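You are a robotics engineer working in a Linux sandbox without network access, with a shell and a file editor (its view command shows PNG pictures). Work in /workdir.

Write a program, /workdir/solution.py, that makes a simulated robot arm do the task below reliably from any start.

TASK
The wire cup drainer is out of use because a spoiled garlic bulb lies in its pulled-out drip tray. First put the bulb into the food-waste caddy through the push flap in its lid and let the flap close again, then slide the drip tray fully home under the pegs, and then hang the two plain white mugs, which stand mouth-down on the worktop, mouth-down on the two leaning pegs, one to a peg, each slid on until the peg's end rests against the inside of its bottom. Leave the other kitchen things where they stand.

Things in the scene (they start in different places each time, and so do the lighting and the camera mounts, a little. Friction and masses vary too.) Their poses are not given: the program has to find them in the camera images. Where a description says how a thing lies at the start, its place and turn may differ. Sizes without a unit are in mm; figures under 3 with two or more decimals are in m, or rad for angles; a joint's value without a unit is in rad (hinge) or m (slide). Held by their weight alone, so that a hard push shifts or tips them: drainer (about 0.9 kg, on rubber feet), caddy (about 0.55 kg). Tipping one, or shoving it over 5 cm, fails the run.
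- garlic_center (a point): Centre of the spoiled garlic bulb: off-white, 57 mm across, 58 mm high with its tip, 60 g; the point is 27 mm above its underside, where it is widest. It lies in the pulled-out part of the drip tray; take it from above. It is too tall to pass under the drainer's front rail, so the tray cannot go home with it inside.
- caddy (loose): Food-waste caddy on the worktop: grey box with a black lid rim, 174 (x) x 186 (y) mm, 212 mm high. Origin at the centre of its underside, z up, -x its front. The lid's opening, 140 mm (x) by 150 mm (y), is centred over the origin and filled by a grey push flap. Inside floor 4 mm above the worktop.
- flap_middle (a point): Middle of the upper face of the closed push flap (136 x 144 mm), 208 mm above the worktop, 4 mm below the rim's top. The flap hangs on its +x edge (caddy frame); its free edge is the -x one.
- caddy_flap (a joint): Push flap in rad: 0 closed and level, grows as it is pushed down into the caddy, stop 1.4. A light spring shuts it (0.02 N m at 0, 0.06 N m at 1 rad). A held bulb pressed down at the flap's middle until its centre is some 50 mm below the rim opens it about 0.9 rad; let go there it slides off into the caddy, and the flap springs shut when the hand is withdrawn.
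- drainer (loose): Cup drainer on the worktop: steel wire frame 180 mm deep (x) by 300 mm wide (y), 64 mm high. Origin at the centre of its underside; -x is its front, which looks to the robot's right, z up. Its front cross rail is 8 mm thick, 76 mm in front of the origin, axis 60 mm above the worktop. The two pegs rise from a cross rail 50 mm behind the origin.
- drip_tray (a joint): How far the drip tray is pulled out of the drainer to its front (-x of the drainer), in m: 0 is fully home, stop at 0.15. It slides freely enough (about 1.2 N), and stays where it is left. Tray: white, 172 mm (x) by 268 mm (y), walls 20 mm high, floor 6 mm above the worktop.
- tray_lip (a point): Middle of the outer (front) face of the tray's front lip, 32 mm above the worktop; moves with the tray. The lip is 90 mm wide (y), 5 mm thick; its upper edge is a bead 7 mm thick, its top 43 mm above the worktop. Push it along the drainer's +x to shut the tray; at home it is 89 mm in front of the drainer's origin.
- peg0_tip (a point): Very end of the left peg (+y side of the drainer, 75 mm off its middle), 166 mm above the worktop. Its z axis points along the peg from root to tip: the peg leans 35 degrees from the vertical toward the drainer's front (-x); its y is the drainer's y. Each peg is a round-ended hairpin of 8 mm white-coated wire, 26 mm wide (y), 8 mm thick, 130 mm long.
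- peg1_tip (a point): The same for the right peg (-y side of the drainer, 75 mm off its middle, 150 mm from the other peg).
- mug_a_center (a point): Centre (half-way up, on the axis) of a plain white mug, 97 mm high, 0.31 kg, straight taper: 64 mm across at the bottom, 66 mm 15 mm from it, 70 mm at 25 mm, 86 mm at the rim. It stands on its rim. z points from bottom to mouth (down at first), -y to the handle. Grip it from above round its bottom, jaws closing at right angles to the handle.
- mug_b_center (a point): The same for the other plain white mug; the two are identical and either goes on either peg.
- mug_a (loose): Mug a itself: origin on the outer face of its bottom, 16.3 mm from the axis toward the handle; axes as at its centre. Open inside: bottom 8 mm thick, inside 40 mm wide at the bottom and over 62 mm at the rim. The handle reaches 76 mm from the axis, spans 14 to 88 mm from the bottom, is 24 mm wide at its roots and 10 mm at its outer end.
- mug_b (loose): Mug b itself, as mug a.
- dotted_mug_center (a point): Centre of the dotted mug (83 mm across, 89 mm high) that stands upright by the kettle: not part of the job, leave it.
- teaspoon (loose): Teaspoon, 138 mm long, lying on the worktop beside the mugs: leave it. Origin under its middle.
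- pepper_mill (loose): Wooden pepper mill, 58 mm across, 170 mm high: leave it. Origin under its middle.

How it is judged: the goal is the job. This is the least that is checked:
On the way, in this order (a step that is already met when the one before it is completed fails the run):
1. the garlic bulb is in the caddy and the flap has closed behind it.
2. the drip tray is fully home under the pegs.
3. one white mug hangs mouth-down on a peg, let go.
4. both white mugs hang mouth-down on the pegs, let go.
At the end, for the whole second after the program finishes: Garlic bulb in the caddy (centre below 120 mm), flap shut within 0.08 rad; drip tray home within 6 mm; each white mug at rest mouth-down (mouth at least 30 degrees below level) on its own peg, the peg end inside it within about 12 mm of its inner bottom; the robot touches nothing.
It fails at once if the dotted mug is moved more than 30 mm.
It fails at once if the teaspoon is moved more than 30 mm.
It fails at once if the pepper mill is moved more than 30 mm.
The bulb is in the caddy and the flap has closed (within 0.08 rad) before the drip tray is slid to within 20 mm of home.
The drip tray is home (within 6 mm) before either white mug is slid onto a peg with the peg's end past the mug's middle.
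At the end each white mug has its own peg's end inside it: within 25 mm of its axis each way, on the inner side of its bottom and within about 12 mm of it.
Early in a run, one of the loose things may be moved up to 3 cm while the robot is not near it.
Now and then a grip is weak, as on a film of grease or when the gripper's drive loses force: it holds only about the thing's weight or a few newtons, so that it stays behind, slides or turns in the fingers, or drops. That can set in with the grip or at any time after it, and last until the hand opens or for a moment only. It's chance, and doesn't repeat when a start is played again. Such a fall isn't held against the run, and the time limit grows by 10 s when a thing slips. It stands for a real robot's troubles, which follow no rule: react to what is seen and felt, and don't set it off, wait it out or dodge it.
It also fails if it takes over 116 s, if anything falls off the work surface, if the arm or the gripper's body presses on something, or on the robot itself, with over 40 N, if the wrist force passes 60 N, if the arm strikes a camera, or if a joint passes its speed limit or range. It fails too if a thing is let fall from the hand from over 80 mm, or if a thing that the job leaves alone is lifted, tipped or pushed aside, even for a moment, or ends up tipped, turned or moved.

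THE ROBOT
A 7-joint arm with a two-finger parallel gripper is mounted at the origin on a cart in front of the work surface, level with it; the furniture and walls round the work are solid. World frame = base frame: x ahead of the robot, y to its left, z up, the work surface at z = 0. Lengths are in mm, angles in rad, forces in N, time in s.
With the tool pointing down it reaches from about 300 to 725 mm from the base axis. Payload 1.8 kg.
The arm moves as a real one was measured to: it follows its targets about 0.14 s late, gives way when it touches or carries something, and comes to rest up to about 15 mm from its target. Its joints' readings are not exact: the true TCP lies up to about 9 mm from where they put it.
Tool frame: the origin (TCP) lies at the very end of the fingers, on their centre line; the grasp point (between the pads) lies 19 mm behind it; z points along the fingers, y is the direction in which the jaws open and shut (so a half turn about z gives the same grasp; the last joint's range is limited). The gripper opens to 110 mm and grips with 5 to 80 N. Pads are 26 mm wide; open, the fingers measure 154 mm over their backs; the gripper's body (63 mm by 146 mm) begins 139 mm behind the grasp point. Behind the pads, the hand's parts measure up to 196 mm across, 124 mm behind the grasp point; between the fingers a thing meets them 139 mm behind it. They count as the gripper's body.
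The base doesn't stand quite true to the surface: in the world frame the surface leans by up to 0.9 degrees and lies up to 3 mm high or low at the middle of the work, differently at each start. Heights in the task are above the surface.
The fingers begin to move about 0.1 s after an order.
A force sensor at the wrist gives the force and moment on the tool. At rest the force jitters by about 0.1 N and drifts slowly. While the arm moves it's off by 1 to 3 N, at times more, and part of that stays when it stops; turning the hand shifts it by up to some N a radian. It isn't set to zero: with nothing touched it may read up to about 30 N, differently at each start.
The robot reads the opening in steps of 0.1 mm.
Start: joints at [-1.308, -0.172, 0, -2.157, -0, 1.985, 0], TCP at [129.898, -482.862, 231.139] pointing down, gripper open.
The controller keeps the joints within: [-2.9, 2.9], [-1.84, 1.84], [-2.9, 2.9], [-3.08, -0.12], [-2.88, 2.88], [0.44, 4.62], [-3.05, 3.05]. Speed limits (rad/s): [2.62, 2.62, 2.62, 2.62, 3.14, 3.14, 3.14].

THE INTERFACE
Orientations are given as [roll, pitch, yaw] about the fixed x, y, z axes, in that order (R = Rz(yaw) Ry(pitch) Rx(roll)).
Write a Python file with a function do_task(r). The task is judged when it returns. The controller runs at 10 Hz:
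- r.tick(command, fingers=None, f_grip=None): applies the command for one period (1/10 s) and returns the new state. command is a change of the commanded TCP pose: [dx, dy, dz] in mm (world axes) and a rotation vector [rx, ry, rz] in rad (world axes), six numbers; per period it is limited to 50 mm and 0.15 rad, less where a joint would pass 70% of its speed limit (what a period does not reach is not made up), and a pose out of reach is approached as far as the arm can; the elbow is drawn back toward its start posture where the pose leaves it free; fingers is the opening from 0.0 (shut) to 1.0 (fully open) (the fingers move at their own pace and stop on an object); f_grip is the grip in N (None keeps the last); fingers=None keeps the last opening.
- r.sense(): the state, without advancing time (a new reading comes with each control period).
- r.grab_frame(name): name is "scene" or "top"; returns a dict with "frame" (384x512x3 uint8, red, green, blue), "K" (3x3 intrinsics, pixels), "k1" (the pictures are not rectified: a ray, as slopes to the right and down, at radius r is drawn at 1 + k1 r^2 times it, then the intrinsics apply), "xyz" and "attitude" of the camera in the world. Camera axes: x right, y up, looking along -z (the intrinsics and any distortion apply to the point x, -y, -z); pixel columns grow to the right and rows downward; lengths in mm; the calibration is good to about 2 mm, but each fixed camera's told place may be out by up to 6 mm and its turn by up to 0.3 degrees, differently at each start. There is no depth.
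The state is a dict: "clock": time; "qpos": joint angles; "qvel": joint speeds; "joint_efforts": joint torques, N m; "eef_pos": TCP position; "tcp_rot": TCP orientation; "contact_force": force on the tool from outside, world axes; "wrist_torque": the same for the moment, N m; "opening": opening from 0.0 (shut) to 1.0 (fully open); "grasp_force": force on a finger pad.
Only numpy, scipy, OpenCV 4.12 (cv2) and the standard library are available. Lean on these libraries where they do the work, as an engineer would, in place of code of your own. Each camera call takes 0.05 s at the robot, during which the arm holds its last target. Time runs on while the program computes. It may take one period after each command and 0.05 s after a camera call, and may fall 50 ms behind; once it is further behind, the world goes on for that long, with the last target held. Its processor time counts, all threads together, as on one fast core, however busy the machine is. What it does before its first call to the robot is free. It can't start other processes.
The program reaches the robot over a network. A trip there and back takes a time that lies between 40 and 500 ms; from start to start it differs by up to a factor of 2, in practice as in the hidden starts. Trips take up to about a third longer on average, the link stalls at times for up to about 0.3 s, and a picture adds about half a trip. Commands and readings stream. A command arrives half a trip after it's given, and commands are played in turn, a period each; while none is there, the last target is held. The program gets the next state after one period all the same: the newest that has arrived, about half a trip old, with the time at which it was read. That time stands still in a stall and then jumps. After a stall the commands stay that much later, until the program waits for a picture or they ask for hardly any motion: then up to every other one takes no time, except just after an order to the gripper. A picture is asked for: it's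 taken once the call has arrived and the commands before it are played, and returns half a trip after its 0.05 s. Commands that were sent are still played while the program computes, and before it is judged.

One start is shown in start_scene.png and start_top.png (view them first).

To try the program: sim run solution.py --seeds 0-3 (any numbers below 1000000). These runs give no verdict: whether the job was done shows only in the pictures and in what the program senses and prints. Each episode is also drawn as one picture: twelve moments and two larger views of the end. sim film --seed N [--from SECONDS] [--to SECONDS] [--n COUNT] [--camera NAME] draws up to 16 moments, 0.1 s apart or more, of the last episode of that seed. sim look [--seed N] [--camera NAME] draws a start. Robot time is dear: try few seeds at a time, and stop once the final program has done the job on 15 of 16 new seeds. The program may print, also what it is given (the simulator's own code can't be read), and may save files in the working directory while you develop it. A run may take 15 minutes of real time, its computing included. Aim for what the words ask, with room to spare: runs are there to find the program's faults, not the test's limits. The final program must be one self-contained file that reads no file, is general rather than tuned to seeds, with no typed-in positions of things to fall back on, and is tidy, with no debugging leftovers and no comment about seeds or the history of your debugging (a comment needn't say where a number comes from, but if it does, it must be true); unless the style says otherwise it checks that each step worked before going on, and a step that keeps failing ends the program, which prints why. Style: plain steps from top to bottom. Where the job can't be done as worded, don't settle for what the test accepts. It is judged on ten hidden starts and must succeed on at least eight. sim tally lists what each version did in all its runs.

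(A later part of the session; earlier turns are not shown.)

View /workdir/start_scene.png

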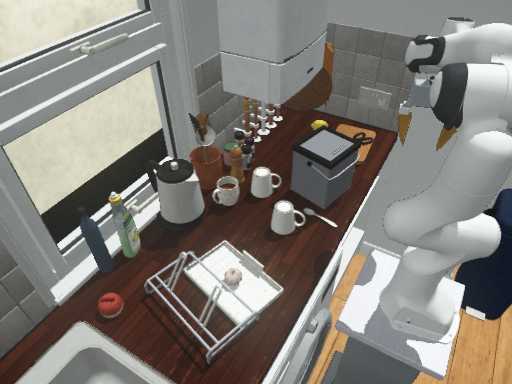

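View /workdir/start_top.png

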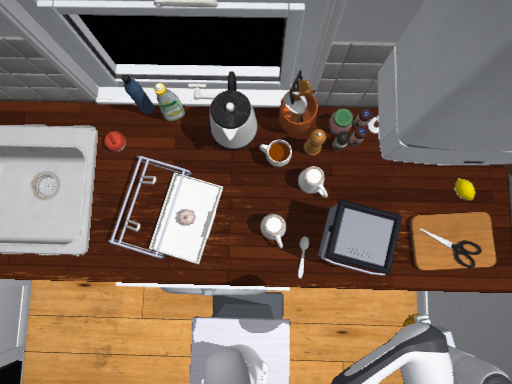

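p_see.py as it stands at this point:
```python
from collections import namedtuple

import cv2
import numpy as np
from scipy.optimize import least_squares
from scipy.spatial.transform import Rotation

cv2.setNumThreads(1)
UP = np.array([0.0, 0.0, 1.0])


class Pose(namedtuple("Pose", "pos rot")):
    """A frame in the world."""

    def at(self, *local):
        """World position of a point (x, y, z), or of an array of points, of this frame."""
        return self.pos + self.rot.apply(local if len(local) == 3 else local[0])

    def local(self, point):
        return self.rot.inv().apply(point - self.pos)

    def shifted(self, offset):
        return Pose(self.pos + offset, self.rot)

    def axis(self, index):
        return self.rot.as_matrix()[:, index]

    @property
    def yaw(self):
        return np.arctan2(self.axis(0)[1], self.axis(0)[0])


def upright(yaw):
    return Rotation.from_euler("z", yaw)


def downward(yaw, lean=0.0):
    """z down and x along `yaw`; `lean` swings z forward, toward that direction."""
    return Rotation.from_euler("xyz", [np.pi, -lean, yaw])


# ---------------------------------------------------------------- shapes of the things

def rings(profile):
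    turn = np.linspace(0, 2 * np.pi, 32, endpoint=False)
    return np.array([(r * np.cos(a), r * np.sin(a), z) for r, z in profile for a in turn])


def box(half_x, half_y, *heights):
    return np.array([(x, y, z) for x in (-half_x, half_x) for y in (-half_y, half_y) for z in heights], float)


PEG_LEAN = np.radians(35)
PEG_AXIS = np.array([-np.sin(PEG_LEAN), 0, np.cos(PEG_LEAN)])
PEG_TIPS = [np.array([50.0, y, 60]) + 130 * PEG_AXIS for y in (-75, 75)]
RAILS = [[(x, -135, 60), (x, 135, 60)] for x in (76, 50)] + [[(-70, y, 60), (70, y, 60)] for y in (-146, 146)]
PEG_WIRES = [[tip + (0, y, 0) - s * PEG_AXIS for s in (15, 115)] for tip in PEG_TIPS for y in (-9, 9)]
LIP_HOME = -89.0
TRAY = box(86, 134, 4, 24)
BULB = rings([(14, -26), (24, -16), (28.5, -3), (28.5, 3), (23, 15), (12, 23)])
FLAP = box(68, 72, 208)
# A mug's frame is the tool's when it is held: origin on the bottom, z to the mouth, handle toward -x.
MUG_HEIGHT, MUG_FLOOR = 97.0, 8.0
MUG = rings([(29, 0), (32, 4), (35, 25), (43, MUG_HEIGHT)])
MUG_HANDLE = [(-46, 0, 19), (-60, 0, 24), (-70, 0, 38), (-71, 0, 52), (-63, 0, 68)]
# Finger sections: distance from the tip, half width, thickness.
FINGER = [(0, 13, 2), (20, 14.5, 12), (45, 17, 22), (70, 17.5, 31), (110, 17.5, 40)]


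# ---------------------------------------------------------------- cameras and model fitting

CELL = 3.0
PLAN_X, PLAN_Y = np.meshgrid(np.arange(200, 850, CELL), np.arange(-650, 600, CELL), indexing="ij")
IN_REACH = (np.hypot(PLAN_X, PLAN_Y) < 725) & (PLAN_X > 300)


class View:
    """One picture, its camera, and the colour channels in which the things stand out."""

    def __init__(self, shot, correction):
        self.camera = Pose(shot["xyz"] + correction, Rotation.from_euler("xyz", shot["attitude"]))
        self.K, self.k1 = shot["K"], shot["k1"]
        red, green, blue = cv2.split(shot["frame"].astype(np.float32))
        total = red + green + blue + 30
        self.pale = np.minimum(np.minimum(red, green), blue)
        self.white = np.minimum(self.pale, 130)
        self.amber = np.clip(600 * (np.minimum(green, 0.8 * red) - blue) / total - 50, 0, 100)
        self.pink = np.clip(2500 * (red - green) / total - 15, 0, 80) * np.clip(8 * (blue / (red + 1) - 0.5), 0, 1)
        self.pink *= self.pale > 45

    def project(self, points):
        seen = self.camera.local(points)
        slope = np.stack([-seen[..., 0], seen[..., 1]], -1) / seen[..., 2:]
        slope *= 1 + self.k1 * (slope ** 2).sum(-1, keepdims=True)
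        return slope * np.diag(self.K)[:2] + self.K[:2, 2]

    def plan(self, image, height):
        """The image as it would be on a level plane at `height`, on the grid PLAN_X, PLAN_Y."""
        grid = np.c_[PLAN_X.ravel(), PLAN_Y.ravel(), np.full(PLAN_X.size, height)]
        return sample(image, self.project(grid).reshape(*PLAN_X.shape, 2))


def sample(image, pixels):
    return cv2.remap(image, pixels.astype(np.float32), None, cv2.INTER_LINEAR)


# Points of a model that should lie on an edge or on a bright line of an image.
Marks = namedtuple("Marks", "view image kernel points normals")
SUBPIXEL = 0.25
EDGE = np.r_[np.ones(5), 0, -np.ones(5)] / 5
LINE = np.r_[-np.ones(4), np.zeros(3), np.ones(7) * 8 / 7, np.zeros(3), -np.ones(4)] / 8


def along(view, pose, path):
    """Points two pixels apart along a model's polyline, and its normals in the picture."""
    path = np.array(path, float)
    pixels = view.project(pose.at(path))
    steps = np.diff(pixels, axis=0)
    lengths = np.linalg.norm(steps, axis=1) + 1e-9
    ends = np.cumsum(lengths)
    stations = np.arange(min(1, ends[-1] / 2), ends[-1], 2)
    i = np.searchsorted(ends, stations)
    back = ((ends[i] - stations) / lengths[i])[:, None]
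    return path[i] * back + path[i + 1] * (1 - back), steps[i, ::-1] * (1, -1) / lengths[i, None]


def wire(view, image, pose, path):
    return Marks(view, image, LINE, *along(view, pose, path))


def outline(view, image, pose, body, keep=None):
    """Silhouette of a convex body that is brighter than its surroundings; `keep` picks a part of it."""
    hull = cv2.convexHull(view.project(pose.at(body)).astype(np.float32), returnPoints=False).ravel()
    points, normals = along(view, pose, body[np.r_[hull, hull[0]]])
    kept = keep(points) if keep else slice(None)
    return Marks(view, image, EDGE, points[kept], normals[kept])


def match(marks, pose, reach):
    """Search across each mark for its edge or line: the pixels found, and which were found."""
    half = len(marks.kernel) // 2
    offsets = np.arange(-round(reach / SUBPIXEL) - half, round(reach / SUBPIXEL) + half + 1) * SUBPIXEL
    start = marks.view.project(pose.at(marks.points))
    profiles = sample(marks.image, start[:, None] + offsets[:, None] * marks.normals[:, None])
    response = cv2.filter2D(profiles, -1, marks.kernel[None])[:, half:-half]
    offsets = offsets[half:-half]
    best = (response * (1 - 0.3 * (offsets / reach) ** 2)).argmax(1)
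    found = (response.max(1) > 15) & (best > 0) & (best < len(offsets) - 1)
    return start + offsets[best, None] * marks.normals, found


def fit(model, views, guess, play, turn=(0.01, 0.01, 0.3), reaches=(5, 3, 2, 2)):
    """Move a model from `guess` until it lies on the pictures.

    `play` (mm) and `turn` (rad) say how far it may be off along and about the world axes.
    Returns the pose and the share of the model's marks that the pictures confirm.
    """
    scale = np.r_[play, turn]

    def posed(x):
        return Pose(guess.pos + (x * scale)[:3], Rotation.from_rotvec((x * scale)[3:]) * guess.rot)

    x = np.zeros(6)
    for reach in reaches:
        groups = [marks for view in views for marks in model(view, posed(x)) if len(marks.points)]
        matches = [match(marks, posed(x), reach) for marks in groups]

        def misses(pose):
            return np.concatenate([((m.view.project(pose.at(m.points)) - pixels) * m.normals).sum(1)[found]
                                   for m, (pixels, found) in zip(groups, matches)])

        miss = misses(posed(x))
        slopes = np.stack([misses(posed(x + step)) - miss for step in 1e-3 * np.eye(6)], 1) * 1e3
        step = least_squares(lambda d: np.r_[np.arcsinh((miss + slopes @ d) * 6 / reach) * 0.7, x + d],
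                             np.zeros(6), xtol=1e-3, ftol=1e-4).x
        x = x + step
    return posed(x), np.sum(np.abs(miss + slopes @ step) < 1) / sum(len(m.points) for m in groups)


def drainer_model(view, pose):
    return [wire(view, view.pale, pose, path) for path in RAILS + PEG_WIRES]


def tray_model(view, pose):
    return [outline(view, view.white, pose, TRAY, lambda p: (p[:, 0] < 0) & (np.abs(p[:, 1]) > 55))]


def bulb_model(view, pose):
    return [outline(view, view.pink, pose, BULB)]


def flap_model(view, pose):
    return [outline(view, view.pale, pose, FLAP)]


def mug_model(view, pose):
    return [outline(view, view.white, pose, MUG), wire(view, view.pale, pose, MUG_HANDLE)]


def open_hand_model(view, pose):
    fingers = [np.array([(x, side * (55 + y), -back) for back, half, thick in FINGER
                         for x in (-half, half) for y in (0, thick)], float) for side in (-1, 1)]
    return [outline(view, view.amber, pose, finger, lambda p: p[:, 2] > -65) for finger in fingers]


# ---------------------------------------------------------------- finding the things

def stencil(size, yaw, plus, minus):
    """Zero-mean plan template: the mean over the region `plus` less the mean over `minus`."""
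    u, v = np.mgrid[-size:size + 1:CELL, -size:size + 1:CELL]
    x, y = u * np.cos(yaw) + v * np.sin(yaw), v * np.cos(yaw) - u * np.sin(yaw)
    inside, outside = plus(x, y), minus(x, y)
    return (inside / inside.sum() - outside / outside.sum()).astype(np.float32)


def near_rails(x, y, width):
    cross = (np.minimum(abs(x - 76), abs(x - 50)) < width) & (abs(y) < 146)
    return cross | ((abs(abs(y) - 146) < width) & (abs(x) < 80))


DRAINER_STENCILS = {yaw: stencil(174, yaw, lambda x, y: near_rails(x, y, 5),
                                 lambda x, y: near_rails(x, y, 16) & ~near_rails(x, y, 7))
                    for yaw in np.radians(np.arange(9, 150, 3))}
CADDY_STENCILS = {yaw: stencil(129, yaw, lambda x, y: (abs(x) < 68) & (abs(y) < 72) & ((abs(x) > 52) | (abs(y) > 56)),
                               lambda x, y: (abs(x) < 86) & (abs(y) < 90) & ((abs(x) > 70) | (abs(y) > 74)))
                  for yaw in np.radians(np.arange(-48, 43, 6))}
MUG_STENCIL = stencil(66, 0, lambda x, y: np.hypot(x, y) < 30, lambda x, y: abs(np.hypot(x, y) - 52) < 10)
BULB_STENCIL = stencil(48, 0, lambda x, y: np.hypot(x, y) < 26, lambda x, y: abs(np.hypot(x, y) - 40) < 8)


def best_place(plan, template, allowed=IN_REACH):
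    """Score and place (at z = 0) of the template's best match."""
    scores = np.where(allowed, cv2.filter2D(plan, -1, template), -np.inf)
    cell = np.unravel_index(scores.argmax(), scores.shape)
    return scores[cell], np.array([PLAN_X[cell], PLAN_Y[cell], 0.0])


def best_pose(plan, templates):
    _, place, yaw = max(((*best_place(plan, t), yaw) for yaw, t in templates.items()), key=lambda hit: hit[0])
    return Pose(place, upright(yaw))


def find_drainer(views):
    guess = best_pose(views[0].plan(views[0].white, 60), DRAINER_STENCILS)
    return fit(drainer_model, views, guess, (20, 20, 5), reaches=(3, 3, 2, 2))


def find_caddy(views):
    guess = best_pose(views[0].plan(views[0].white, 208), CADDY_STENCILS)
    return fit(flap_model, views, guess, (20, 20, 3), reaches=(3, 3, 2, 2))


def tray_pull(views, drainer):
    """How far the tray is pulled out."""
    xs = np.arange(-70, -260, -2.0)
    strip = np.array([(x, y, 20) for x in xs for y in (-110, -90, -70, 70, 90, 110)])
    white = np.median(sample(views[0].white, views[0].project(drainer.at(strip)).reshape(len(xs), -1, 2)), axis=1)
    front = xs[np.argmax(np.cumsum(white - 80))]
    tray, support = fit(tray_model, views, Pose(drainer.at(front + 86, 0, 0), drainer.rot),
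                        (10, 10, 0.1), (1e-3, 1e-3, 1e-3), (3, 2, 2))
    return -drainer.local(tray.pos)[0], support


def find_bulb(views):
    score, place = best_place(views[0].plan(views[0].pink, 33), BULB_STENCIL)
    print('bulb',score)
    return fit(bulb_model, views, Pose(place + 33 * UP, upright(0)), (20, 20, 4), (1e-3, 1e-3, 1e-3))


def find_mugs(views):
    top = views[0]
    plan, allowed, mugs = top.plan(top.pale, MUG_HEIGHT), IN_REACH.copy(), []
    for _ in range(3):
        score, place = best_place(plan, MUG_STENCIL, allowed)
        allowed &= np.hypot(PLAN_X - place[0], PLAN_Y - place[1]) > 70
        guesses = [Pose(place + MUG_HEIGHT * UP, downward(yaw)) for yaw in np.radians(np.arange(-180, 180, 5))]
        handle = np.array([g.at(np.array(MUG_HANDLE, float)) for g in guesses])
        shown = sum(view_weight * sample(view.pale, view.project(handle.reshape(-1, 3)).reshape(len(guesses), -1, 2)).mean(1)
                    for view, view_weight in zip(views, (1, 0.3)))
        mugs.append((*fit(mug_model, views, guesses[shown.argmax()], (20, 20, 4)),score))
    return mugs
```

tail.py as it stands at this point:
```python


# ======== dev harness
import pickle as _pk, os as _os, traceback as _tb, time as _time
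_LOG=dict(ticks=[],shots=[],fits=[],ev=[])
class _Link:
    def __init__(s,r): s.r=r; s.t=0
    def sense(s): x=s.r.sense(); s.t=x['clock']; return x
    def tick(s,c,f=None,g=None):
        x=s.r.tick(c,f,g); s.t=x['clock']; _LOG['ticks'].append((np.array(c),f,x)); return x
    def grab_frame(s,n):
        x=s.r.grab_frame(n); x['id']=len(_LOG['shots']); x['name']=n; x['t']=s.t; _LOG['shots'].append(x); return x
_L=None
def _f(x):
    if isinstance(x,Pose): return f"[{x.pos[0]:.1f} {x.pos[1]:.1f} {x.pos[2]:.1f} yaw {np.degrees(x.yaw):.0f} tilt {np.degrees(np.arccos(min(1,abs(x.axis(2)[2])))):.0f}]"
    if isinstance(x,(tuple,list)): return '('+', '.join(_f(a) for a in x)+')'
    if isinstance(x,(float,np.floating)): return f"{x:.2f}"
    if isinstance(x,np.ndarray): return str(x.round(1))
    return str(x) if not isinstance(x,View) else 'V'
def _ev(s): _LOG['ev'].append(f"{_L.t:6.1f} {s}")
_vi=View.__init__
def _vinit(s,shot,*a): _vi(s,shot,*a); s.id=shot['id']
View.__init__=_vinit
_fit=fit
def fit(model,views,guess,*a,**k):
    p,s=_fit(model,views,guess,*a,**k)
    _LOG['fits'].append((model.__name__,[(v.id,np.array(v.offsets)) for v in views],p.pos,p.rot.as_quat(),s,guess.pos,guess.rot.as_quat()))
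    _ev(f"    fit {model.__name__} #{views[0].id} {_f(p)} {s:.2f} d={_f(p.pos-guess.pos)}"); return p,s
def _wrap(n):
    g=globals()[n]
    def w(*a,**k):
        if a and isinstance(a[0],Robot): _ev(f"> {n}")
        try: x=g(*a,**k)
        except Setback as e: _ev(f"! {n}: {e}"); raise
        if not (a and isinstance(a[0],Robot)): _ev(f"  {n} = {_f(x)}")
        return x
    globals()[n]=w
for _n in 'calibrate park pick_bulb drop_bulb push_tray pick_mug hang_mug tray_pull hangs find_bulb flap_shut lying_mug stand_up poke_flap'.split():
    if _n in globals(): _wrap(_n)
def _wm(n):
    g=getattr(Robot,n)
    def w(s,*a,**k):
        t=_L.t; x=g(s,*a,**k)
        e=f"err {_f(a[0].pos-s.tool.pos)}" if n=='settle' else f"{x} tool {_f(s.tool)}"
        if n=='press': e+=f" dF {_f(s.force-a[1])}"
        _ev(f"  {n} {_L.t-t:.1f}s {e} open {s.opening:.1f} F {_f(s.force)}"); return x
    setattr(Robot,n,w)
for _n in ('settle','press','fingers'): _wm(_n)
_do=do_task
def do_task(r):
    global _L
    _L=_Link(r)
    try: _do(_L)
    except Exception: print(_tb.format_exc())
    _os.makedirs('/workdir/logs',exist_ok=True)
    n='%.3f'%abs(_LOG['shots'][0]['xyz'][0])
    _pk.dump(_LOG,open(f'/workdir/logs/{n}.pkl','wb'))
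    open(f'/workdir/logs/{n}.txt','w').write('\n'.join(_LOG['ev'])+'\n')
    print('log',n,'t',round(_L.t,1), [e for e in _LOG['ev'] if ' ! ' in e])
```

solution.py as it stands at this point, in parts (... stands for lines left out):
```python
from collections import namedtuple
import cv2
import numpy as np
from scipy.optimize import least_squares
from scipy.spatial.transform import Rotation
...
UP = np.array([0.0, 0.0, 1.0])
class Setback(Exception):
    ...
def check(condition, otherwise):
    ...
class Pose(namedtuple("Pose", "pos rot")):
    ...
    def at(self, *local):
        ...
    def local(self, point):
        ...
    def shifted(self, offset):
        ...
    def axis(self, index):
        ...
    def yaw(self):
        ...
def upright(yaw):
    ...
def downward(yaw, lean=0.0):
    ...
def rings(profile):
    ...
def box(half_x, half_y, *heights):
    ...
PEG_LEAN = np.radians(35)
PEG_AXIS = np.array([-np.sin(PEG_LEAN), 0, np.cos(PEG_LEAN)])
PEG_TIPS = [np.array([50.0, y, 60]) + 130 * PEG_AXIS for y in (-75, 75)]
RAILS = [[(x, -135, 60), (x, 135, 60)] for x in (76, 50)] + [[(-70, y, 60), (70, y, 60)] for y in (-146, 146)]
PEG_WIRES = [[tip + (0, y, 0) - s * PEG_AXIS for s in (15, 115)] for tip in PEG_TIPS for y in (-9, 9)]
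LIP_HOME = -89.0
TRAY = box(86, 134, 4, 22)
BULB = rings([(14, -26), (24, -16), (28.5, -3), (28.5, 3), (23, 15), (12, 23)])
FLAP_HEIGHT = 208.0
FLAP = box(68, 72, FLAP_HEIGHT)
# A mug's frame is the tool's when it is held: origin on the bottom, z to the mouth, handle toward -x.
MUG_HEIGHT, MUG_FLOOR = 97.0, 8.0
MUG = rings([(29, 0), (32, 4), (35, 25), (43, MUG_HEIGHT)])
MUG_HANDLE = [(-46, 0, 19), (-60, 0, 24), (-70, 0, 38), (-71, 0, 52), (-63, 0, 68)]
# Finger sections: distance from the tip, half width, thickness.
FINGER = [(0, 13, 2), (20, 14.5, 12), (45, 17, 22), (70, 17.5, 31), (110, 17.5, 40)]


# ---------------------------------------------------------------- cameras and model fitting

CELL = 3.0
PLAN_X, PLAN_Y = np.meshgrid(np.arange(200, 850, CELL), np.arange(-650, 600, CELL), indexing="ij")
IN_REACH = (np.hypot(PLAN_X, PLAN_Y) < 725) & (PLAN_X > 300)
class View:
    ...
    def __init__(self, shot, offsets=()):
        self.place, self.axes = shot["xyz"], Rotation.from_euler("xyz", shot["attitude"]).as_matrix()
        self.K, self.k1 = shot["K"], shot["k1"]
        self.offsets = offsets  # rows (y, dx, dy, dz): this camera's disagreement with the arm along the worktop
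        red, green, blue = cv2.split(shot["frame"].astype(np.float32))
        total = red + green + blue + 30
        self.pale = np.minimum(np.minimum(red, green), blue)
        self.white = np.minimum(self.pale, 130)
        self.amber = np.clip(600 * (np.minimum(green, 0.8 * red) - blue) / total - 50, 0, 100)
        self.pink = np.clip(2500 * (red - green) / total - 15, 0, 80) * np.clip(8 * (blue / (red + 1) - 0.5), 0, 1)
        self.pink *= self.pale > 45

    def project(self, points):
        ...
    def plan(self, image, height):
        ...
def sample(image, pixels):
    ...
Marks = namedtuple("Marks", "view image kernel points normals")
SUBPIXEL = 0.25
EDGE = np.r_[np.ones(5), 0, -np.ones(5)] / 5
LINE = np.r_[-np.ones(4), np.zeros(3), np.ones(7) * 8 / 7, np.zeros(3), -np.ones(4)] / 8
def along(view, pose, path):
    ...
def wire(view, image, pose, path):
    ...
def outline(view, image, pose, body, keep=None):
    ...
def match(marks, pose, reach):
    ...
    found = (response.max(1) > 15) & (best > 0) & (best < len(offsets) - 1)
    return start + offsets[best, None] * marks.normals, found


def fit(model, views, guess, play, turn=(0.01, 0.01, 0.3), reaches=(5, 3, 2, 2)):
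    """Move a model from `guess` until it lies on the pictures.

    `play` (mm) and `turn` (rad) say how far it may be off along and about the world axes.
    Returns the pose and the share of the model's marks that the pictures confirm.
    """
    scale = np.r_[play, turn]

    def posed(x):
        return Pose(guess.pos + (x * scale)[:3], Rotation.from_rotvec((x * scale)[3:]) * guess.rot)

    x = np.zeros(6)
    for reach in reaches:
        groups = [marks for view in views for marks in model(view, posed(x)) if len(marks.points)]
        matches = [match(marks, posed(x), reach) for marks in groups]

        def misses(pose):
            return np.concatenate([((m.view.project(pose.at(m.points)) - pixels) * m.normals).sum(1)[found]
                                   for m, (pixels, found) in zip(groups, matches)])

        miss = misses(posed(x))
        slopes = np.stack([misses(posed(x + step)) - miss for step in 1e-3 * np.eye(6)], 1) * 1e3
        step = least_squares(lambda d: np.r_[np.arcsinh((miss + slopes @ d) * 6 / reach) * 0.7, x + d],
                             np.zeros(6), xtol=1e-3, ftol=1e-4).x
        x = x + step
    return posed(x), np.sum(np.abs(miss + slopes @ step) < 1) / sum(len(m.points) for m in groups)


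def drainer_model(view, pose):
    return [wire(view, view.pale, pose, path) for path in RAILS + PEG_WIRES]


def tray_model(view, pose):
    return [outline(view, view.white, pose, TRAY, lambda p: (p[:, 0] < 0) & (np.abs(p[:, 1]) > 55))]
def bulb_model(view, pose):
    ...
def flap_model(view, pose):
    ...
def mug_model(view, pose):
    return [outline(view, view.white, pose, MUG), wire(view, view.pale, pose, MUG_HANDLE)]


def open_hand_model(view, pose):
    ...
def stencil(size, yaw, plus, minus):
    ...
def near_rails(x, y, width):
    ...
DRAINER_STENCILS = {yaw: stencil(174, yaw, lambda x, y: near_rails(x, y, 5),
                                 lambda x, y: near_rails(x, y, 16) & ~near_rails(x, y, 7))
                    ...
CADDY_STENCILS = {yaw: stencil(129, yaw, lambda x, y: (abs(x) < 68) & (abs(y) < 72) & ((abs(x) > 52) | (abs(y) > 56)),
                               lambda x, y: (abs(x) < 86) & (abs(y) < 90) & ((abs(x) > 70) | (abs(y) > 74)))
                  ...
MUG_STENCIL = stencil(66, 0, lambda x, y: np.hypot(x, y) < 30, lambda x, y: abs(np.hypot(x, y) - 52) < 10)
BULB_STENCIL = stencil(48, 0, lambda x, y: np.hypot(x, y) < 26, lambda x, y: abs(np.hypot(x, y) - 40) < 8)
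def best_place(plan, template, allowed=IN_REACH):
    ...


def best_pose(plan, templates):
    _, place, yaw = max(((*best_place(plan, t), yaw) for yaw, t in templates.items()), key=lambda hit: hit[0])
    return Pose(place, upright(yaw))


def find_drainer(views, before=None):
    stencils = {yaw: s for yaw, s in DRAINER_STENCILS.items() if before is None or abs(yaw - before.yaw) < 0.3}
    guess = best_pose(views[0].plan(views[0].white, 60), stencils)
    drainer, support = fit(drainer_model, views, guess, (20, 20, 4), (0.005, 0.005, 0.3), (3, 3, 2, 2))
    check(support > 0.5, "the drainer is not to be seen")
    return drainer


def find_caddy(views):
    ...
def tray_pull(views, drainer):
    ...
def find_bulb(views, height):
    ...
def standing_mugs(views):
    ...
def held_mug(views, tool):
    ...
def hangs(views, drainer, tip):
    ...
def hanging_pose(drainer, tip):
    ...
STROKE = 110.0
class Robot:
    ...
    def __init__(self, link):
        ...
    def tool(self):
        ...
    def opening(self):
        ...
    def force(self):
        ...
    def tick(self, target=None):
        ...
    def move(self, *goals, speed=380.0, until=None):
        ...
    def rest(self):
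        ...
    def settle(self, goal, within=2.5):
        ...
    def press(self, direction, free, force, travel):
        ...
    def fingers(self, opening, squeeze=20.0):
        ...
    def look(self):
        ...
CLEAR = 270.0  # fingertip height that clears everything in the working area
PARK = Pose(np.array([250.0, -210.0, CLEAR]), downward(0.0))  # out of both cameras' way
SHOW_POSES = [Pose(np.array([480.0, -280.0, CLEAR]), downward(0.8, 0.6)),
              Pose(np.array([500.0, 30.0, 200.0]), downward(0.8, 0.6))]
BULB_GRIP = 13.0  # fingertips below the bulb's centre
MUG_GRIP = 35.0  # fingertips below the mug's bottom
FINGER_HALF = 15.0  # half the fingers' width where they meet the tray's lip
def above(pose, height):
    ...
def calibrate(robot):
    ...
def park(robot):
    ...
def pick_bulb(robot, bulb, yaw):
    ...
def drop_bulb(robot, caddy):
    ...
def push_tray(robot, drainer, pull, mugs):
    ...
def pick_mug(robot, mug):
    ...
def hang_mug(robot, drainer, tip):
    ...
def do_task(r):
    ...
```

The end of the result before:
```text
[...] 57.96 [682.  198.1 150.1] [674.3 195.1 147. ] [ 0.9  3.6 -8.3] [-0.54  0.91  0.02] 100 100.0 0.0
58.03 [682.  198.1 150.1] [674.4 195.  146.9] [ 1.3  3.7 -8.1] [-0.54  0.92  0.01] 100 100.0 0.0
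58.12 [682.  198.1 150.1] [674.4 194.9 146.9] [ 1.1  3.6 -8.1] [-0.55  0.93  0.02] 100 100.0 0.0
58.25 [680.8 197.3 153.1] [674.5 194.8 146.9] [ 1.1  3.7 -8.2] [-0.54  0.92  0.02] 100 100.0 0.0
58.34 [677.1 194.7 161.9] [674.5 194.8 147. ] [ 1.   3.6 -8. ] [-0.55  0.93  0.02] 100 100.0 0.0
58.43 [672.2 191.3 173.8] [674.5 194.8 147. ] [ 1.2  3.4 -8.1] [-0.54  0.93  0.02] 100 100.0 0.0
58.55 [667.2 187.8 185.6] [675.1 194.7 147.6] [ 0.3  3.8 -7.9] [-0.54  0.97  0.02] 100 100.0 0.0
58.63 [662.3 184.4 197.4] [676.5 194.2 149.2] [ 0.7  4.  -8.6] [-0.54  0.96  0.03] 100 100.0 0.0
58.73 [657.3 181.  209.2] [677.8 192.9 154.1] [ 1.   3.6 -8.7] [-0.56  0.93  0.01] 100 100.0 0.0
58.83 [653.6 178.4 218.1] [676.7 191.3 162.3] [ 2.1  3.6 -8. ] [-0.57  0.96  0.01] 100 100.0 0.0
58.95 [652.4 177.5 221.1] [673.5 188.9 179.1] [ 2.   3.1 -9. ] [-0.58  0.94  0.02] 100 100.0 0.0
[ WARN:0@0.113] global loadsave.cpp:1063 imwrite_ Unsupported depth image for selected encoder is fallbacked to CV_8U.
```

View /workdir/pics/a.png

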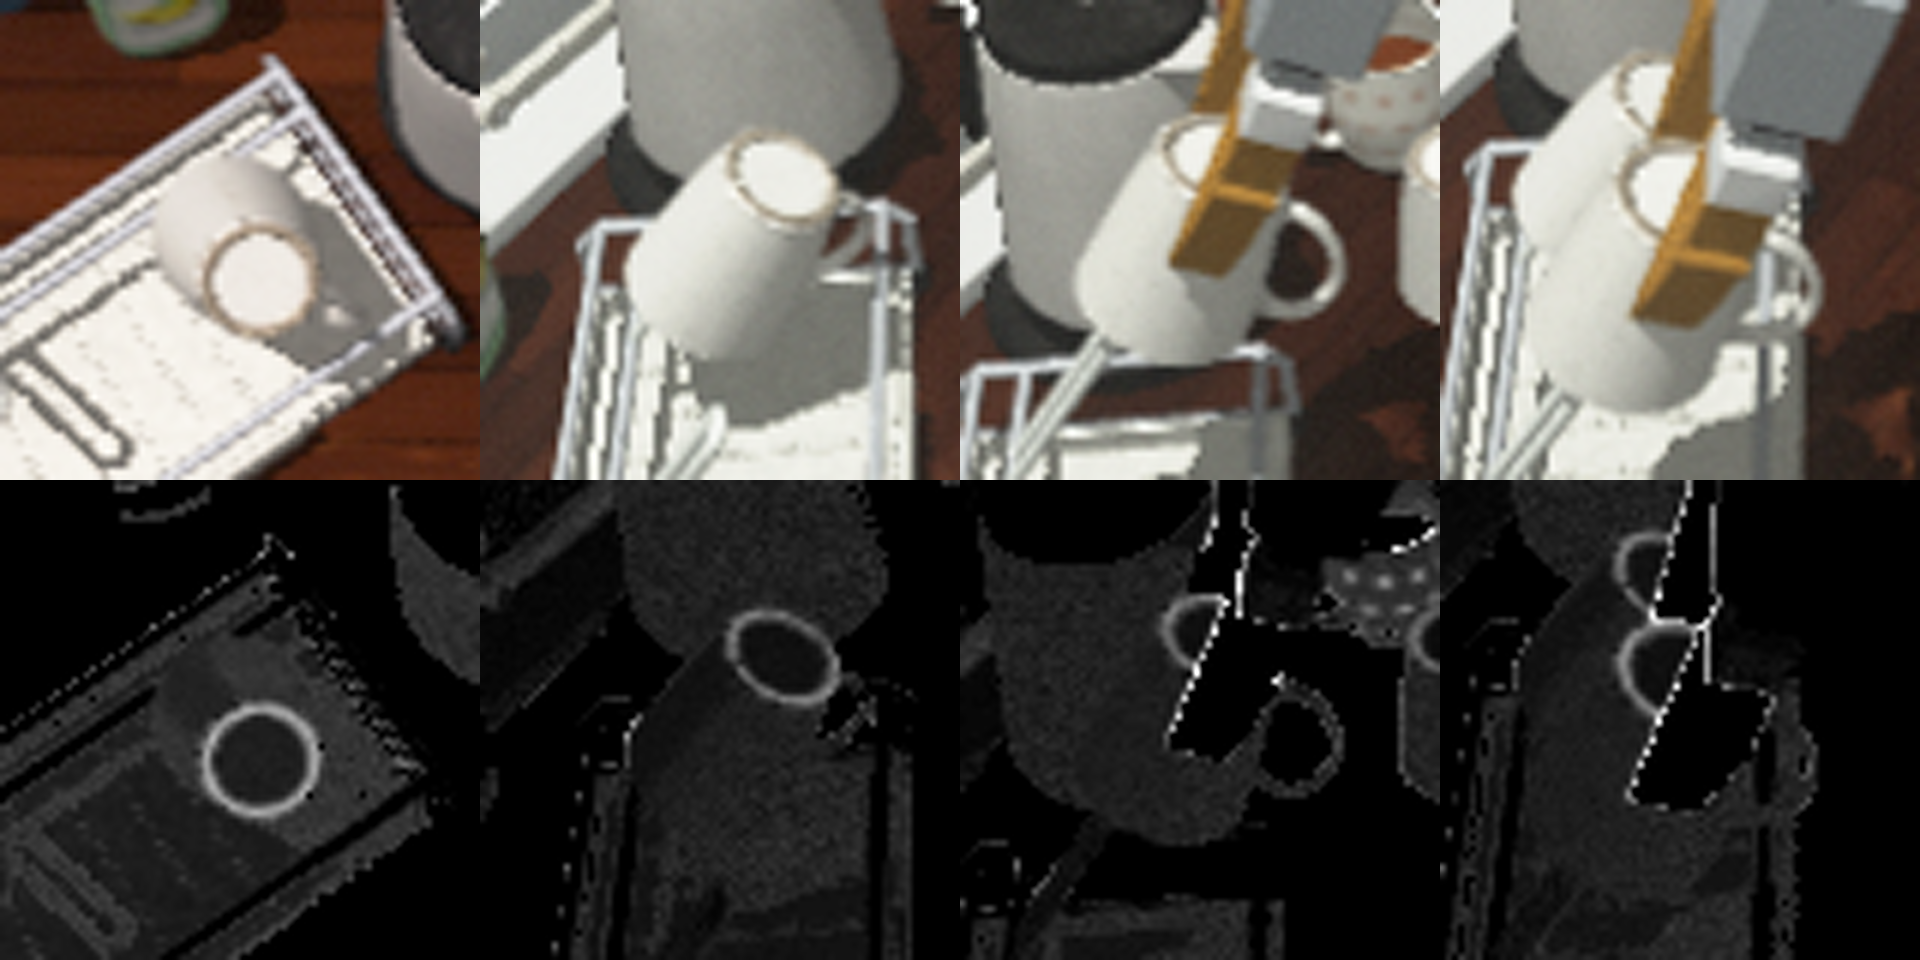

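```bash
cd /workdir; python3 - <<'E'
s=open('solution.py').read()
def rep(a,b):
    global s
    assert s.count(a)==1,a
    s=s.replace(a,b)
a=s.index("# A mug's frame is"); b=s.index("# Finger sections")
s=s[:a]+'''# A mug's frame is the tool's when it is held: z toward the mouth, the handle toward -x.
MUG_BOTTOM, MUG_FLOOR, MUG_MOUTH = -35.0, -27.0, 62.0
MUG = rings([(29, 0), (32, 4), (35, 25), (43, 97)]) + MUG_BOTTOM * UP
MUG_FOOT = rings([(28.5, MUG_BOTTOM)])[np.arange(33) % 32]  # the beige ring on its bottom
MUG_HANDLE = np.array([(-46, 0, 19), (-60, 0, 24), (-70, 0, 38), (-71, 0, 52), (-63, 0, 68)]) + MUG_BOTTOM * UP
'''+s[b:]
rep('''        self.pink *= self.pale > 45
''','''        self.pink *= self.pale > 45
        self.beige = np.minimum(1500 * (red - blue) / total, 150) * (self.pale > 80)
''')
rep('''    `play` (mm) and `turn` (rad) say how far it may be off along and about the world axes.''','''    `play` (mm) and `turn` (rad) say how far it may be off along and about its own axes.''')
rep('''Pose(guess.pos + (x * scale)[:3], Rotation.from_rotvec((x * scale)[3:]) * guess.rot)''','''Pose(guess.at(*(x * scale)[:3]), guess.rot * Rotation.from_rotvec((x * scale)[3:]))''')
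rep('''    return [outline(view, view.white, pose, MUG), wire(view, view.pale, pose, MUG_HANDLE)]
''','''    return [outline(view, view.white, pose, MUG), wire(view, view.pale, pose, MUG_HANDLE)] + foot_model(view, pose)


def foot_model(view, pose):
    return [wire(view, view.beige, pose, MUG_FOOT)]
''')
s=s[:s.index('def find_drainer')]
s+='''def find_drainer(views):
    guess = best_pose(views[0].plan(views[0].white, 60), DRAINER_STENCILS)
    drainer, support = fit(drainer_model, views, guess, (20, 20, 4), (0.005, 0.005, 0.3), (3, 3, 2, 2))
    check(support > 0.6, "the drainer is not to be seen")
    return drainer


def follow_drainer(views, drainer):
    """With the tray home the wires show poorly, so the pose is only changed if it has clearly shifted."""
    seen, _ = fit(drainer_model, views, drainer, (10, 10, 0.01), (1e-4, 1e-4, 0.05), (4, 3, 2, 2))
    shift = max(np.linalg.norm(seen.at(*tip) - drainer.at(*tip)) for tip in PEG_TIPS)
    return seen if shift > 4 else drainer


def find_caddy(views):
    """The caddy's pose, by its flap, and the share of the flap's outline that is where a shut flap's would be."""
    guess = best_pose(views[0].plan(views[0].white, FLAP_HEIGHT), CADDY_STENCILS)
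    return fit(flap_model, views, guess, (20, 20, 3), reaches=(3, 3, 2, 2))


def tray_pull(views, drainer):
    """How far the tray is pulled out."""
    xs = np.arange(-70, -260, -2.0)
    strip = np.array([(x, y, 20) for x in xs for y in (-110, -90, -70, 70, 90, 110)])
    white = np.median(sample(views[0].white, views[0].project(drainer.at(strip)).reshape(len(xs), -1, 2)), axis=1)
    front = xs[np.argmax(np.cumsum(white - 80))]
    tray, support = fit(tray_model, views, Pose(drainer.at(front + 86, 0, 0), drainer.rot),
                        (10, 1, 0.1), (1e-3, 1e-3, 1e-3), (3, 2, 2))
    check(support > 0.3, "the drip tray is not to be seen")
    return -drainer.local(tray.pos)[0]


def find_bulb(views, height):
    """Centre of the bulb, if it is to be seen at about this height."""
    score, place = best_place(sum(view.plan(view.pink, height) for view in views), BULB_STENCIL)
    if score < 45:
        return None
    return fit(bulb_model, views, Pose(place + height * UP, upright(0)), (20, 20, 1), (1e-3, 1e-3, 1e-3))[0].pos


def standing_mugs(views):
    """The white mugs that stand mouth-down on the worktop."""
    top = views[0]
    plan, allowed, mugs = top.plan(top.pale, MUG_MOUTH - MUG_BOTTOM), IN_REACH.copy(), []
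    handle = np.array([(x, y, 0) for y in (0, -18, 18) for x in range(-52, -72, -4)], float)
    for _ in range(4):
        _, place = best_place(plan, MUG_STENCIL, allowed)
        allowed &= np.hypot(PLAN_X - place[0], PLAN_Y - place[1]) > 70
        guesses = [Pose(place + MUG_MOUTH * UP, downward(yaw)) for yaw in np.radians(np.arange(-180, 180, 5))]
        pale = sample(top.pale, top.project(np.array([g.at(handle) for g in guesses]))).reshape(-1, 3, 5).mean(2)
        mug, support = fit(mug_model, views, guesses[np.argmax(pale[:, 0] - pale[:, 1:].max(1))], (20, 20, 4))
        if support > 0.55:
            mugs.append(mug)
        if len(mugs) == 2:
            break
    return mugs


def held_mug(view, tool):
    """The pose of the mug in the hand: the tool's, unless it is clearly seen to have turned between the pads."""
    swings = [Pose(tool.pos, tool.rot * Rotation.from_euler("y", angle)) for angle in (0, -0.2, 0.2, -0.4, 0.4)]
    fits = [fit(mug_model, [view], guess, (2, 1, 3), (0.01, 0.04, 0.03), (3, 2)) for guess in swings]
    mug, support = max(fits, key=lambda found: found[1])
    return mug if support > fits[0][1] + 0.12 else tool


def hanging_pose(drainer, tip):
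    """A mug on the peg, handle to the front; it leans a little less than the peg, as it does when let go."""
    rot = downward(drainer.yaw, PEG_LEAN - 0.14)
    return Pose(drainer.at(*tip) - rot.apply(MUG_FLOOR * UP), rot)


def gap_on_peg(views, drainer, tip):
    """From this peg's end to the inner bottom of the mug on it; None if there is no mug on it."""
    nominal = hanging_pose(drainer, tip)
    fits = [fit(foot_model, views, nominal.shifted(nominal.rot.apply([x, 0, z])), (10, 10, 10), (0.15, 0.15, 1e-3), (6, 4, 2, 2))
            for x, z in ((-8, 0), (8, 0), (-8, -20))]
    mug, support = max(fits, key=lambda found: found[1])
    end = mug.local(drainer.at(*tip))
    return end[2] - MUG_FLOOR if support > 0.6 and np.hypot(*end[:2]) < 28 else None


# ---------------------------------------------------------------- the robot

STROKE = 110.0


class Robot:
    """The arm, its gripper and the cameras, as seen over the network."""

    def __init__(self, link):
        self.link, self.state = link, link.sense()
        self.target = self.tool  # the commanded pose
        self.trim = np.zeros(3)  # how far the command has to lead the goal for the soft arm to get there
        self.jaws, self.squeeze = STROKE, 20.0
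        self.offsets = {"top": [], "scene": []}
        self.delay = 0.7  # from a command to the first reading that shows it

    @property
    def tool(self):
        return Pose(np.array(self.state["eef_pos"]), Rotation.from_euler("xyz", self.state["tcp_rot"]))

    @property
    def opening(self):
        return self.state["opening"] * STROKE

    @property
    def force(self):
        return np.array(self.state["contact_force"])

    def tick(self, target=None):
        target = target or self.target
        command = np.r_[target.pos - self.target.pos, (target.rot * self.target.rot.inv()).as_rotvec()]
        self.state, self.target = self.link.tick(command, self.jaws / STROKE, self.squeeze), target

    def move(self, *goals, speed=380.0, until=None):
        """Through the goals, corners rounded. Returns True if `until` cut the move short."""
        start = self.target
        knots = np.array([np.zeros(6)] + [np.r_[goal.pos + self.trim - start.pos, (goal.rot * start.rot.inv()).as_rotvec()]
                                          for goal in goals])
        legs = np.linalg.norm(np.diff(knots, axis=0).reshape(-1, 2, 3), axis=2)
        times = np.r_[0, np.cumsum((legs / (speed, 0.9)).max(1) + 1e-6)]
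        ticks = np.linspace(0, times[-1], int(np.ceil(times[-1] * 10)) + 1)
        ramp = np.array([1, 2, 3, 2, 1]) / 9 if speed > 150 else np.array([1, 2, 1]) / 4
        path = [np.cumsum(np.convolve(np.diff(np.interp(ticks, times, column)), ramp)) for column in knots.T]
        for point in np.transpose(path):
            self.tick(Pose(start.pos + point[:3], Rotation.from_rotvec(point[3:]) * start.rot))
            if until and until():
                return True
        return False

    def rest(self):
        """Wait until the commands have been played and the arm stands still."""
        earliest = self.state["clock"] + self.delay
        for _ in range(30):
            before = self.state
            self.tick()
            travel = np.linalg.norm(self.state["eef_pos"] - before["eef_pos"])
            if self.state["clock"] >= earliest and travel < 7 * (self.state["clock"] - before["clock"]):
                return

    def settle(self, goal, within):
        """Lead the command until the arm is at the goal."""
        for _ in range(3):
            self.rest()
            error = goal.pos - self.tool.pos
            check(np.linalg.norm(error) < 25, "the arm does not get to its goal")
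            if (goal.rot * self.tool.rot.inv()).magnitude() > 0.06:  # the controller has cut a turn short
                self.target = Pose(self.target.pos, self.tool.rot)
            elif np.linalg.norm(error) < within:
                return
            self.trim = self.trim + error
            self.move(goal, speed=150)
        self.rest()

    def press(self, direction, free, force, travel):
        """Creep along `direction` until the hand meets `force` more than the reading `free`."""
        for _ in range(int(travel / 0.8)):
            if (free - self.force) @ direction > force:
                return True
            self.tick(self.target.shifted(0.8 * direction))
        self.rest()
        return (free - self.force) @ direction > force

    def fingers(self, opening, squeeze=20.0):
        """Open or shut the fingers and wait until they have stopped."""
        self.jaws, self.squeeze, start = opening, squeeze, self.opening
        for _ in range(20):
            clock, before = self.state["clock"], self.opening
            self.tick()
            under_way = abs(self.opening - start) > 2 or abs(self.opening - opening) < 2
            if under_way and self.state["clock"] > clock + 0.05 and abs(self.opening - before) < 0.3:
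                return

    def view(self, name):
        shot = self.link.grab_frame(name)
        self.state = self.link.sense()
        return View(shot, self.offsets[name])

    def look(self):
        return [self.view("top"), self.view("scene")]


# ---------------------------------------------------------------- the steps

CLEAR = 270.0  # fingertip height that clears everything in the working area
PARK = Pose(np.array([250.0, -210.0, CLEAR]), downward(0.0))  # out of both cameras' way
SHOW_POSES = [Pose(np.array([480.0, -280.0, CLEAR]), downward(0.8, 0.6)),
              Pose(np.array([500.0, 30.0, 200.0]), downward(0.8, 0.6))]
BULB_GRIP = 13.0  # fingertips below the bulb's centre
FINGER_HALF = 15.0  # half the fingers' width where they meet the tray's lip
TRIES = 3


def above(pose, height):
    return Pose(np.r_[pose.pos[:2], height], pose.rot)


def calibrate(robot):
    """Show the fingers to both cameras at two places, so that the pictures agree with the arm.

    Also times the link. Returns the views taken at the two places.
    """
    looks, waits = [], []
    for path in ([above(robot.tool, CLEAR + 10), SHOW_POSES[0]], [SHOW_POSES[1]]):
        robot.move(*path)
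        robot.rest()
        asked = robot.state["clock"]
        looks.append(robot.look())
        waits.append(robot.state["clock"] - asked)
        for view, offsets in zip(looks[-1], robot.offsets.values()):
            view.offsets = ()
            seen, support = fit(open_hand_model, [view], robot.tool, (6, 6, 6), (0.005, 0.005, 0.005), (7, 5, 3, 2, 2))
            check(support > 0.4, "the fingers are not to be seen")
            offsets.append(np.r_[robot.tool.pos[1], seen.pos - robot.tool.pos])
            view.offsets = offsets
    robot.delay = 0.25 + min(waits) / 3  # two pictures take three trips
    return looks


def park(robot):
    """Lift the hand, take it out of the cameras' way and look."""
    robot.trim = np.zeros(3)
    robot.move(above(robot.target, max(CLEAR - 30, robot.target.pos[2])), PARK)
    return robot.look()


def pick_bulb(robot, bulb, yaw):
    grasp = Pose(bulb - BULB_GRIP * UP, downward(yaw))
    over = grasp.shifted(65 * UP)
    robot.jaws = 88.0
    robot.move(above(grasp, max(200.0, robot.target.pos[2] - 40)), over)
    robot.settle(over, 9)
    robot.move(grasp, speed=120)
    robot.settle(grasp, 4)
    robot.fingers(0.0, 25.0)
    check(robot.opening > 35, "the fingers missed the bulb")
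    robot.trim = np.zeros(3)
    robot.move(above(grasp, CLEAR), speed=280)


def push_through_flap(robot, caddy):
    """Press the flap open with what is in the hand, and let go. The hand leans away from the wall."""
    rot = downward(caddy.yaw, 0.15)
    over, inside = (Pose(caddy.at(0, 0, FLAP_HEIGHT + rise) + rot.apply(BULB_GRIP * UP), rot) for rise in (45, -52))
    loaded = robot.opening > 35
    lost = robot.move(above(over, CLEAR), over, until=lambda: loaded and robot.opening < 35)
    check(not lost, "the bulb slipped from the fingers")
    robot.settle(over, 5)
    robot.move(inside, speed=100)
    robot.settle(inside, 5)
    robot.fingers(min(robot.opening + 16, 72))
    robot.move(above(over, CLEAR - 20), speed=150)


def bin_the_bulb(robot, drainer, views):
    """Step 1. Returns the views that show the flap shut and the bulb gone."""
    height = drainer.pos[2] + 33
    bulb = find_bulb(views, height)
    check(bulb is not None, "the bulb is not to be seen")
    for _ in range(TRIES):
        try:
            pick_bulb(robot, bulb, drainer.yaw)
            caddy, support = find_caddy(robot.look())
            check(robot.opening > 35, "the bulb slipped from the fingers")
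            push_through_flap(robot, caddy)
        except Setback as setback:
            print("Setback:", setback)
        views = park(robot)
        bulb = find_bulb(views, height)
        if bulb is None:
            check(find_caddy(views)[1] > 0.7, "the flap has not shut")
            return views
    raise Setback("the bulb would not go into the caddy")


def push_tray(robot, drainer, pull, mugs):
    """Push the lip with the side of the shut fingers, on the part of it farthest from the mugs."""
    rot, inward = downward(drainer.yaw), drainer.axis(0)
    start_x = LIP_HOME - pull - FINGER_HALF - 10
    obstacles = [mug.at(x, 0, 0) for mug in mugs for x in (0, -45)]
    side = max((0, -15, 15, -30, 30),
               key=lambda y: min([90.0] + [np.linalg.norm((drainer.at(start_x, y, 0) - p)[:2]) for p in obstacles]))
    start, home = (Pose(drainer.at(x, side, 26), rot) for x in (start_x, LIP_HOME - FINGER_HALF))
    over = start.shifted(38 * UP)
    robot.jaws = 0.0
    robot.move(above(start, 200), over)
    robot.settle(over, 4)
    robot.move(start, speed=100)
    robot.settle(start, 7)
    free = robot.force
    robot.move(home.shifted(4 * inward), speed=80, until=lambda: np.linalg.norm(robot.force - free) > 10)
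    robot.rest()
    stopped = robot.press(inward, free, 3.5, 16)
    robot.move(home.shifted(-25 * inward), speed=120)
    check(stopped, "the tray's stop was not felt")


def shut_the_tray(robot, views):
    """Step 2. Returns the drainer's pose and the views that show the tray home."""
    drainer = find_drainer(views)
    pull = tray_pull(views, drainer)
    for _ in range(TRIES):
        try:
            push_tray(robot, drainer, pull, standing_mugs(views))
        except Setback as setback:
            print("Setback:", setback)
        views = park(robot)
        drainer = follow_drainer(views, drainer)
        pull = tray_pull(views, drainer)
        if pull < 5:
            return drainer, views
    raise Setback("the tray would not go home")


def pick_mug(robot, mug):
    grasp = Pose(mug.pos, downward(mug.yaw))
    over = grasp.shifted(55 * UP)
    robot.jaws = 100.0
    robot.move(above(grasp, 210), over)
    robot.settle(over, 8)
    robot.move(grasp, speed=120)
    robot.settle(grasp, 3.5)
    robot.fingers(0.0, 50.0)
    check(55 < robot.opening < 85, "the fingers missed the mug")


def hang_mug(robot, drainer, tip):
    """Carry the held mug to the peg, slide it on until its bottom is felt, and let go."""
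    def lost():
        return robot.opening < 50

    seated = hanging_pose(drainer, tip)
    onto, stroke = seated.axis(2), MUG_MOUTH - MUG_FLOOR + 20
    ready = seated.shifted(-stroke * onto)
    robot.trim = np.zeros(3)
    robot.move(above(robot.target, 255), ready.shifted(15 * UP - 60 * drainer.axis(0)), ready, speed=300, until=lost)
    check(not lost(), "the mug slipped from the fingers")
    robot.settle(ready, 6)
    view = robot.view("scene")
    check(not lost(), "the mug slipped from the fingers")
    tool = robot.tool
    mug = held_mug(view, tool)
    if mug is not tool:
        seated = Pose(seated.at(*mug.local(tool.pos)), seated.rot * mug.rot.inv() * tool.rot)
        ready = seated.shifted(-stroke * onto)
        robot.move(ready, speed=100)
        robot.settle(ready, 6)
    free = robot.force
    robot.move(seated, speed=70, until=lambda: np.linalg.norm(robot.force - free) > 10)
    robot.rest()
    robot.press(onto, free, 3.0, 20)
    robot.fingers(100.0)
    robot.move(seated.shifted(-70 * seated.axis(2)), speed=150)


def hang_the_mugs(robot, drainer, views):
    """Steps 3 and 4."""
    for tip in PEG_TIPS:
        for _ in range(TRIES):
            mugs = standing_mugs(views)
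            check(mugs, "no white mug stands on the worktop")
            try:
                pick_mug(robot, min(mugs, key=lambda mug: mug.pos[0]))
                hang_mug(robot, drainer, tip)
            except Setback as setback:
                print("Setback:", setback)
                robot.fingers(100.0)
            views = park(robot)
            drainer = follow_drainer(views, drainer)
            if gap_on_peg(views, drainer, tip) is not None:
                break
        else:
            raise Setback("a mug would not go onto its peg")


def do_task(r):
    robot = Robot(r)
    try:
        first_views, views = calibrate(robot)
        views = bin_the_bulb(robot, find_drainer(first_views), views)
        drainer, views = shut_the_tray(robot, views)
        hang_the_mugs(robot, drainer, views)
        print("Done.")
    except Setback as setback:
        print("Stopped:", setback)
'''
open('solution.py','w').write(s)
E
sed -i "s/drop_bulb/push_through_flap/; s/ hangs / gap_on_peg held_mug /" tail.py
cat > off.py <<'E'
import pickle,numpy as np
import solution as S
from scipy.spatial.transform import Rotation
np.set_printoptions(suppress=True,precision=1,linewidth=200)
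def load(n):
    L=pickle.load(open(f'logs/{n}.pkl','rb'))
    off={}
    for name,vs,*_ in L['fits']:
        for vid,o in vs:
            if len(o)==2: off[L['shots'][vid]['name']]=o
    L['V']=lambda i:S.View(L['shots'][i],off[L['shots'][i]['name']])
    L['pose']=lambda name,k=0:[S.Pose(f[2],Rotation.from_quat(f[3])) for f in L['fits'] if f[0]==name][k]
    L['tool']=lambda t:[S.Pose(s['eef_pos'],Rotation.from_euler('xyz',s['tcp_rot'])) for _,_,s in L['ticks'] if s['clock']<=t][-1]
    return L
def verbose():
    f=S.fit
    def g(m,v,guess,*a,**k):
        p,s=f(m,v,guess,*a,**k); print('    ',m.__name__,p.pos,guess.local(p.pos),np.degrees((guess.rot.inv()*p.rot).as_rotvec()),round(s,2)); return p,s
    S.fit=g
E
python3 - <<'E'
from off import *
L=load('378.804');V=L['V'];verbose()
dr=L['pose']('drainer_model',1)
for i in (6,8,12):
    v=[V(i),V(i+1)]
    print(i,'bulb',S.best_place(sum(x.plan(x.pink,40) for x in v),S.BULB_STENCIL))
    S.follow_drainer(v,dr); print(S.tray_pull(v,dr))
    for t in S.PEG_TIPS: print('gap',S.gap_on_peg(v,dr,t))
S.standing_mugs([V(8),V(9)])
for i in (11,15): print(i); S.held_mug(V(i),L['tool'](L['shots'][i]['t']))
E
```

```text
6 bulb (np.float32(19.762785), array([674.,  94.,   0.]))
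     drainer_model [644.6 255.9   7.8] [-0. -0.  0.] [0. 0. 0.] 0.97
     tray_model [529.8 177.    8.3] [ 0.6  1.1 -0. ] [-0. -0.  0.] 0.98
139.37636519976823
     foot_model [688.7 178.5 149.1] [10.7 12.7  2.2] [ 5.2 -5.  -0. ] 0.11
     foot_model [697.3 185.6 150.1] [ 5.1 11.8  6.3] [ 4.5 -1.5  0. ] 0.2
     foot_model [660.2 166.6 160.9] [-10.8   6.1  -2. ] [3.3 5.7 0. ] 0.04
gap None
     foot_model [574.6 297.6 152. ] [-10.9  -0.3 -11. ] [-2.4  4.4 -0. ] 0.15
     foot_model [595.2 326.9 161.5] [  7.4 -12.5  -4.2] [-0.5 -0.8 -0. ] 0.19
     foot_model [568.6 300.3 174.2] [ -3.8  -5.9 -12.3] [-5.1  2.7  0. ] 0.16
gap None
8 bulb (np.float32(18.888262), array([671.,  91.,   0.]))
     drainer_model [644.8 255.9   7.8] [ 0.2 -0.1  0. ] [0. 0. 0.] 0.67
     tray_model [643.5 255.    7.8] [ 2.6 -0.1  0. ] [-0.  0.  0.] 0.78
1.448220483973678
     foot_model [679.3 191.2 149.4] [10.4 -3.1  1.7] [-1.5 -5.1  0. ] 0.02
     foot_model [683.7 192.7 153.7] [ 0.4 -1.9 -0. ] [-0.8 -0.   0. ] 0.04
     foot_model [671.2 190.6 168. ] [12.7 -7.3  2. ] [-3.5 -5.8  0. ] 0.03
gap None
     foot_model [590.4 316.8 148. ] [ 8.6 -7.   3.4] [-3.9 -4.8 -0. ] 0.1
     foot_model [593.3 319.9 151.5] [-2.1 -7.8  2.2] [-2.5 -3.  -0. ] 0.08
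     foot_model [569.9 301.1 163.9] [-7.1 -5.9 -2.5] [-1.6  2.1  0. ] 0.08
gap None
12 bulb (np.float32(25.125637), array([674.,  94.,   0.]))
     drainer_model [645.  255.7   7.8] [ 0.2 -0.4  0. ] [0.  0.  0.1] 0.57
     tray_model [642.9 255.8   7.8] [ 2.5  0.9 -0. ] [-0. -0.  0.] 0.69
1.4547453873605396
     foot_model [668.8 182.4 138.5] [-6.7 -1.9  5.3] [2.9 8.5 0. ] 1.0
     foot_model [669.  182.9 138.7] [-22.2  -2.2   5.3] [3.4 9.1 0. ] 1.0
     foot_model [669.1 182.6 139.2] [-6.  -1.9 24.8] [2.2 9.7 0. ] 1.0
gap -2.8124669160841798
     foot_model [590.2 316.7 150.9] [ 9.7 -7.   0.7] [-4.1 -3.9  0. ] 0.08
     foot_model [593.  319.3 154.5] [-1.3 -7.6 -0.7] [-2.1 -1.6 -0. ] 0.13
     foot_model [573.  303.5 165. ] [-3.2 -6.1 -1.7] [-2.3  0.6 -0. ] 0.1
gap None
     mug_model [480.  -52.4  62.8] [ 6.7 -3.3 -0.8] [ 0.  -0.6 -1.9] 0.97
     mug_model [633.6 -62.   62.2] [ 4.5  6.8 -0.2] [0.5 0.3 2.3] 0.92
11
     mug_model [625.5 155.8 241.4] [-1.9 -0.1 -0.2] [0.  1.2 1.8] 0.5
     mug_model [625.6 155.5 242. ] [-1.7  0.2 -0.4] [-0.   9.7  2.4] 0.38
     mug_model [625.8 156.2 241.8] [-1.1 -0.3 -0.6] [-0.1 -8.3  1.7] 0.41
     mug_model [628.  157.  243.4] [ 1.1  0.2 -1.4] [ 0.   1.1 -0.2] 0.21
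     mug_model [627.8 157.6 241.3] [ 0.3 -0.3  1.3] [ 0.3 -4.8  0.9] 0.22
15
     mug_model [554.9 283.5 234. ] [ 1.3  0.3 -2.6] [0.1 1.5 0.4] 0.27
     mug_model [551.  280.9 232.6] [-4.1  0.2 -2.5] [ 0.1  0.4 -1.4] 0.19
     mug_model [552.6 282.1 233.9] [-0.4  0.1 -3.7] [-0.  -3.4 -0.2] 0.15
     mug_model [551.4 281.7 230.7] [-3.8 -0.2  0.3] [ 0.2 -4.   1.1] 0.19
     mug_model [556.  284.2 233.9] [ 2.9  0.4 -0.8] [0.2 1.7 3.4] 0.23
```

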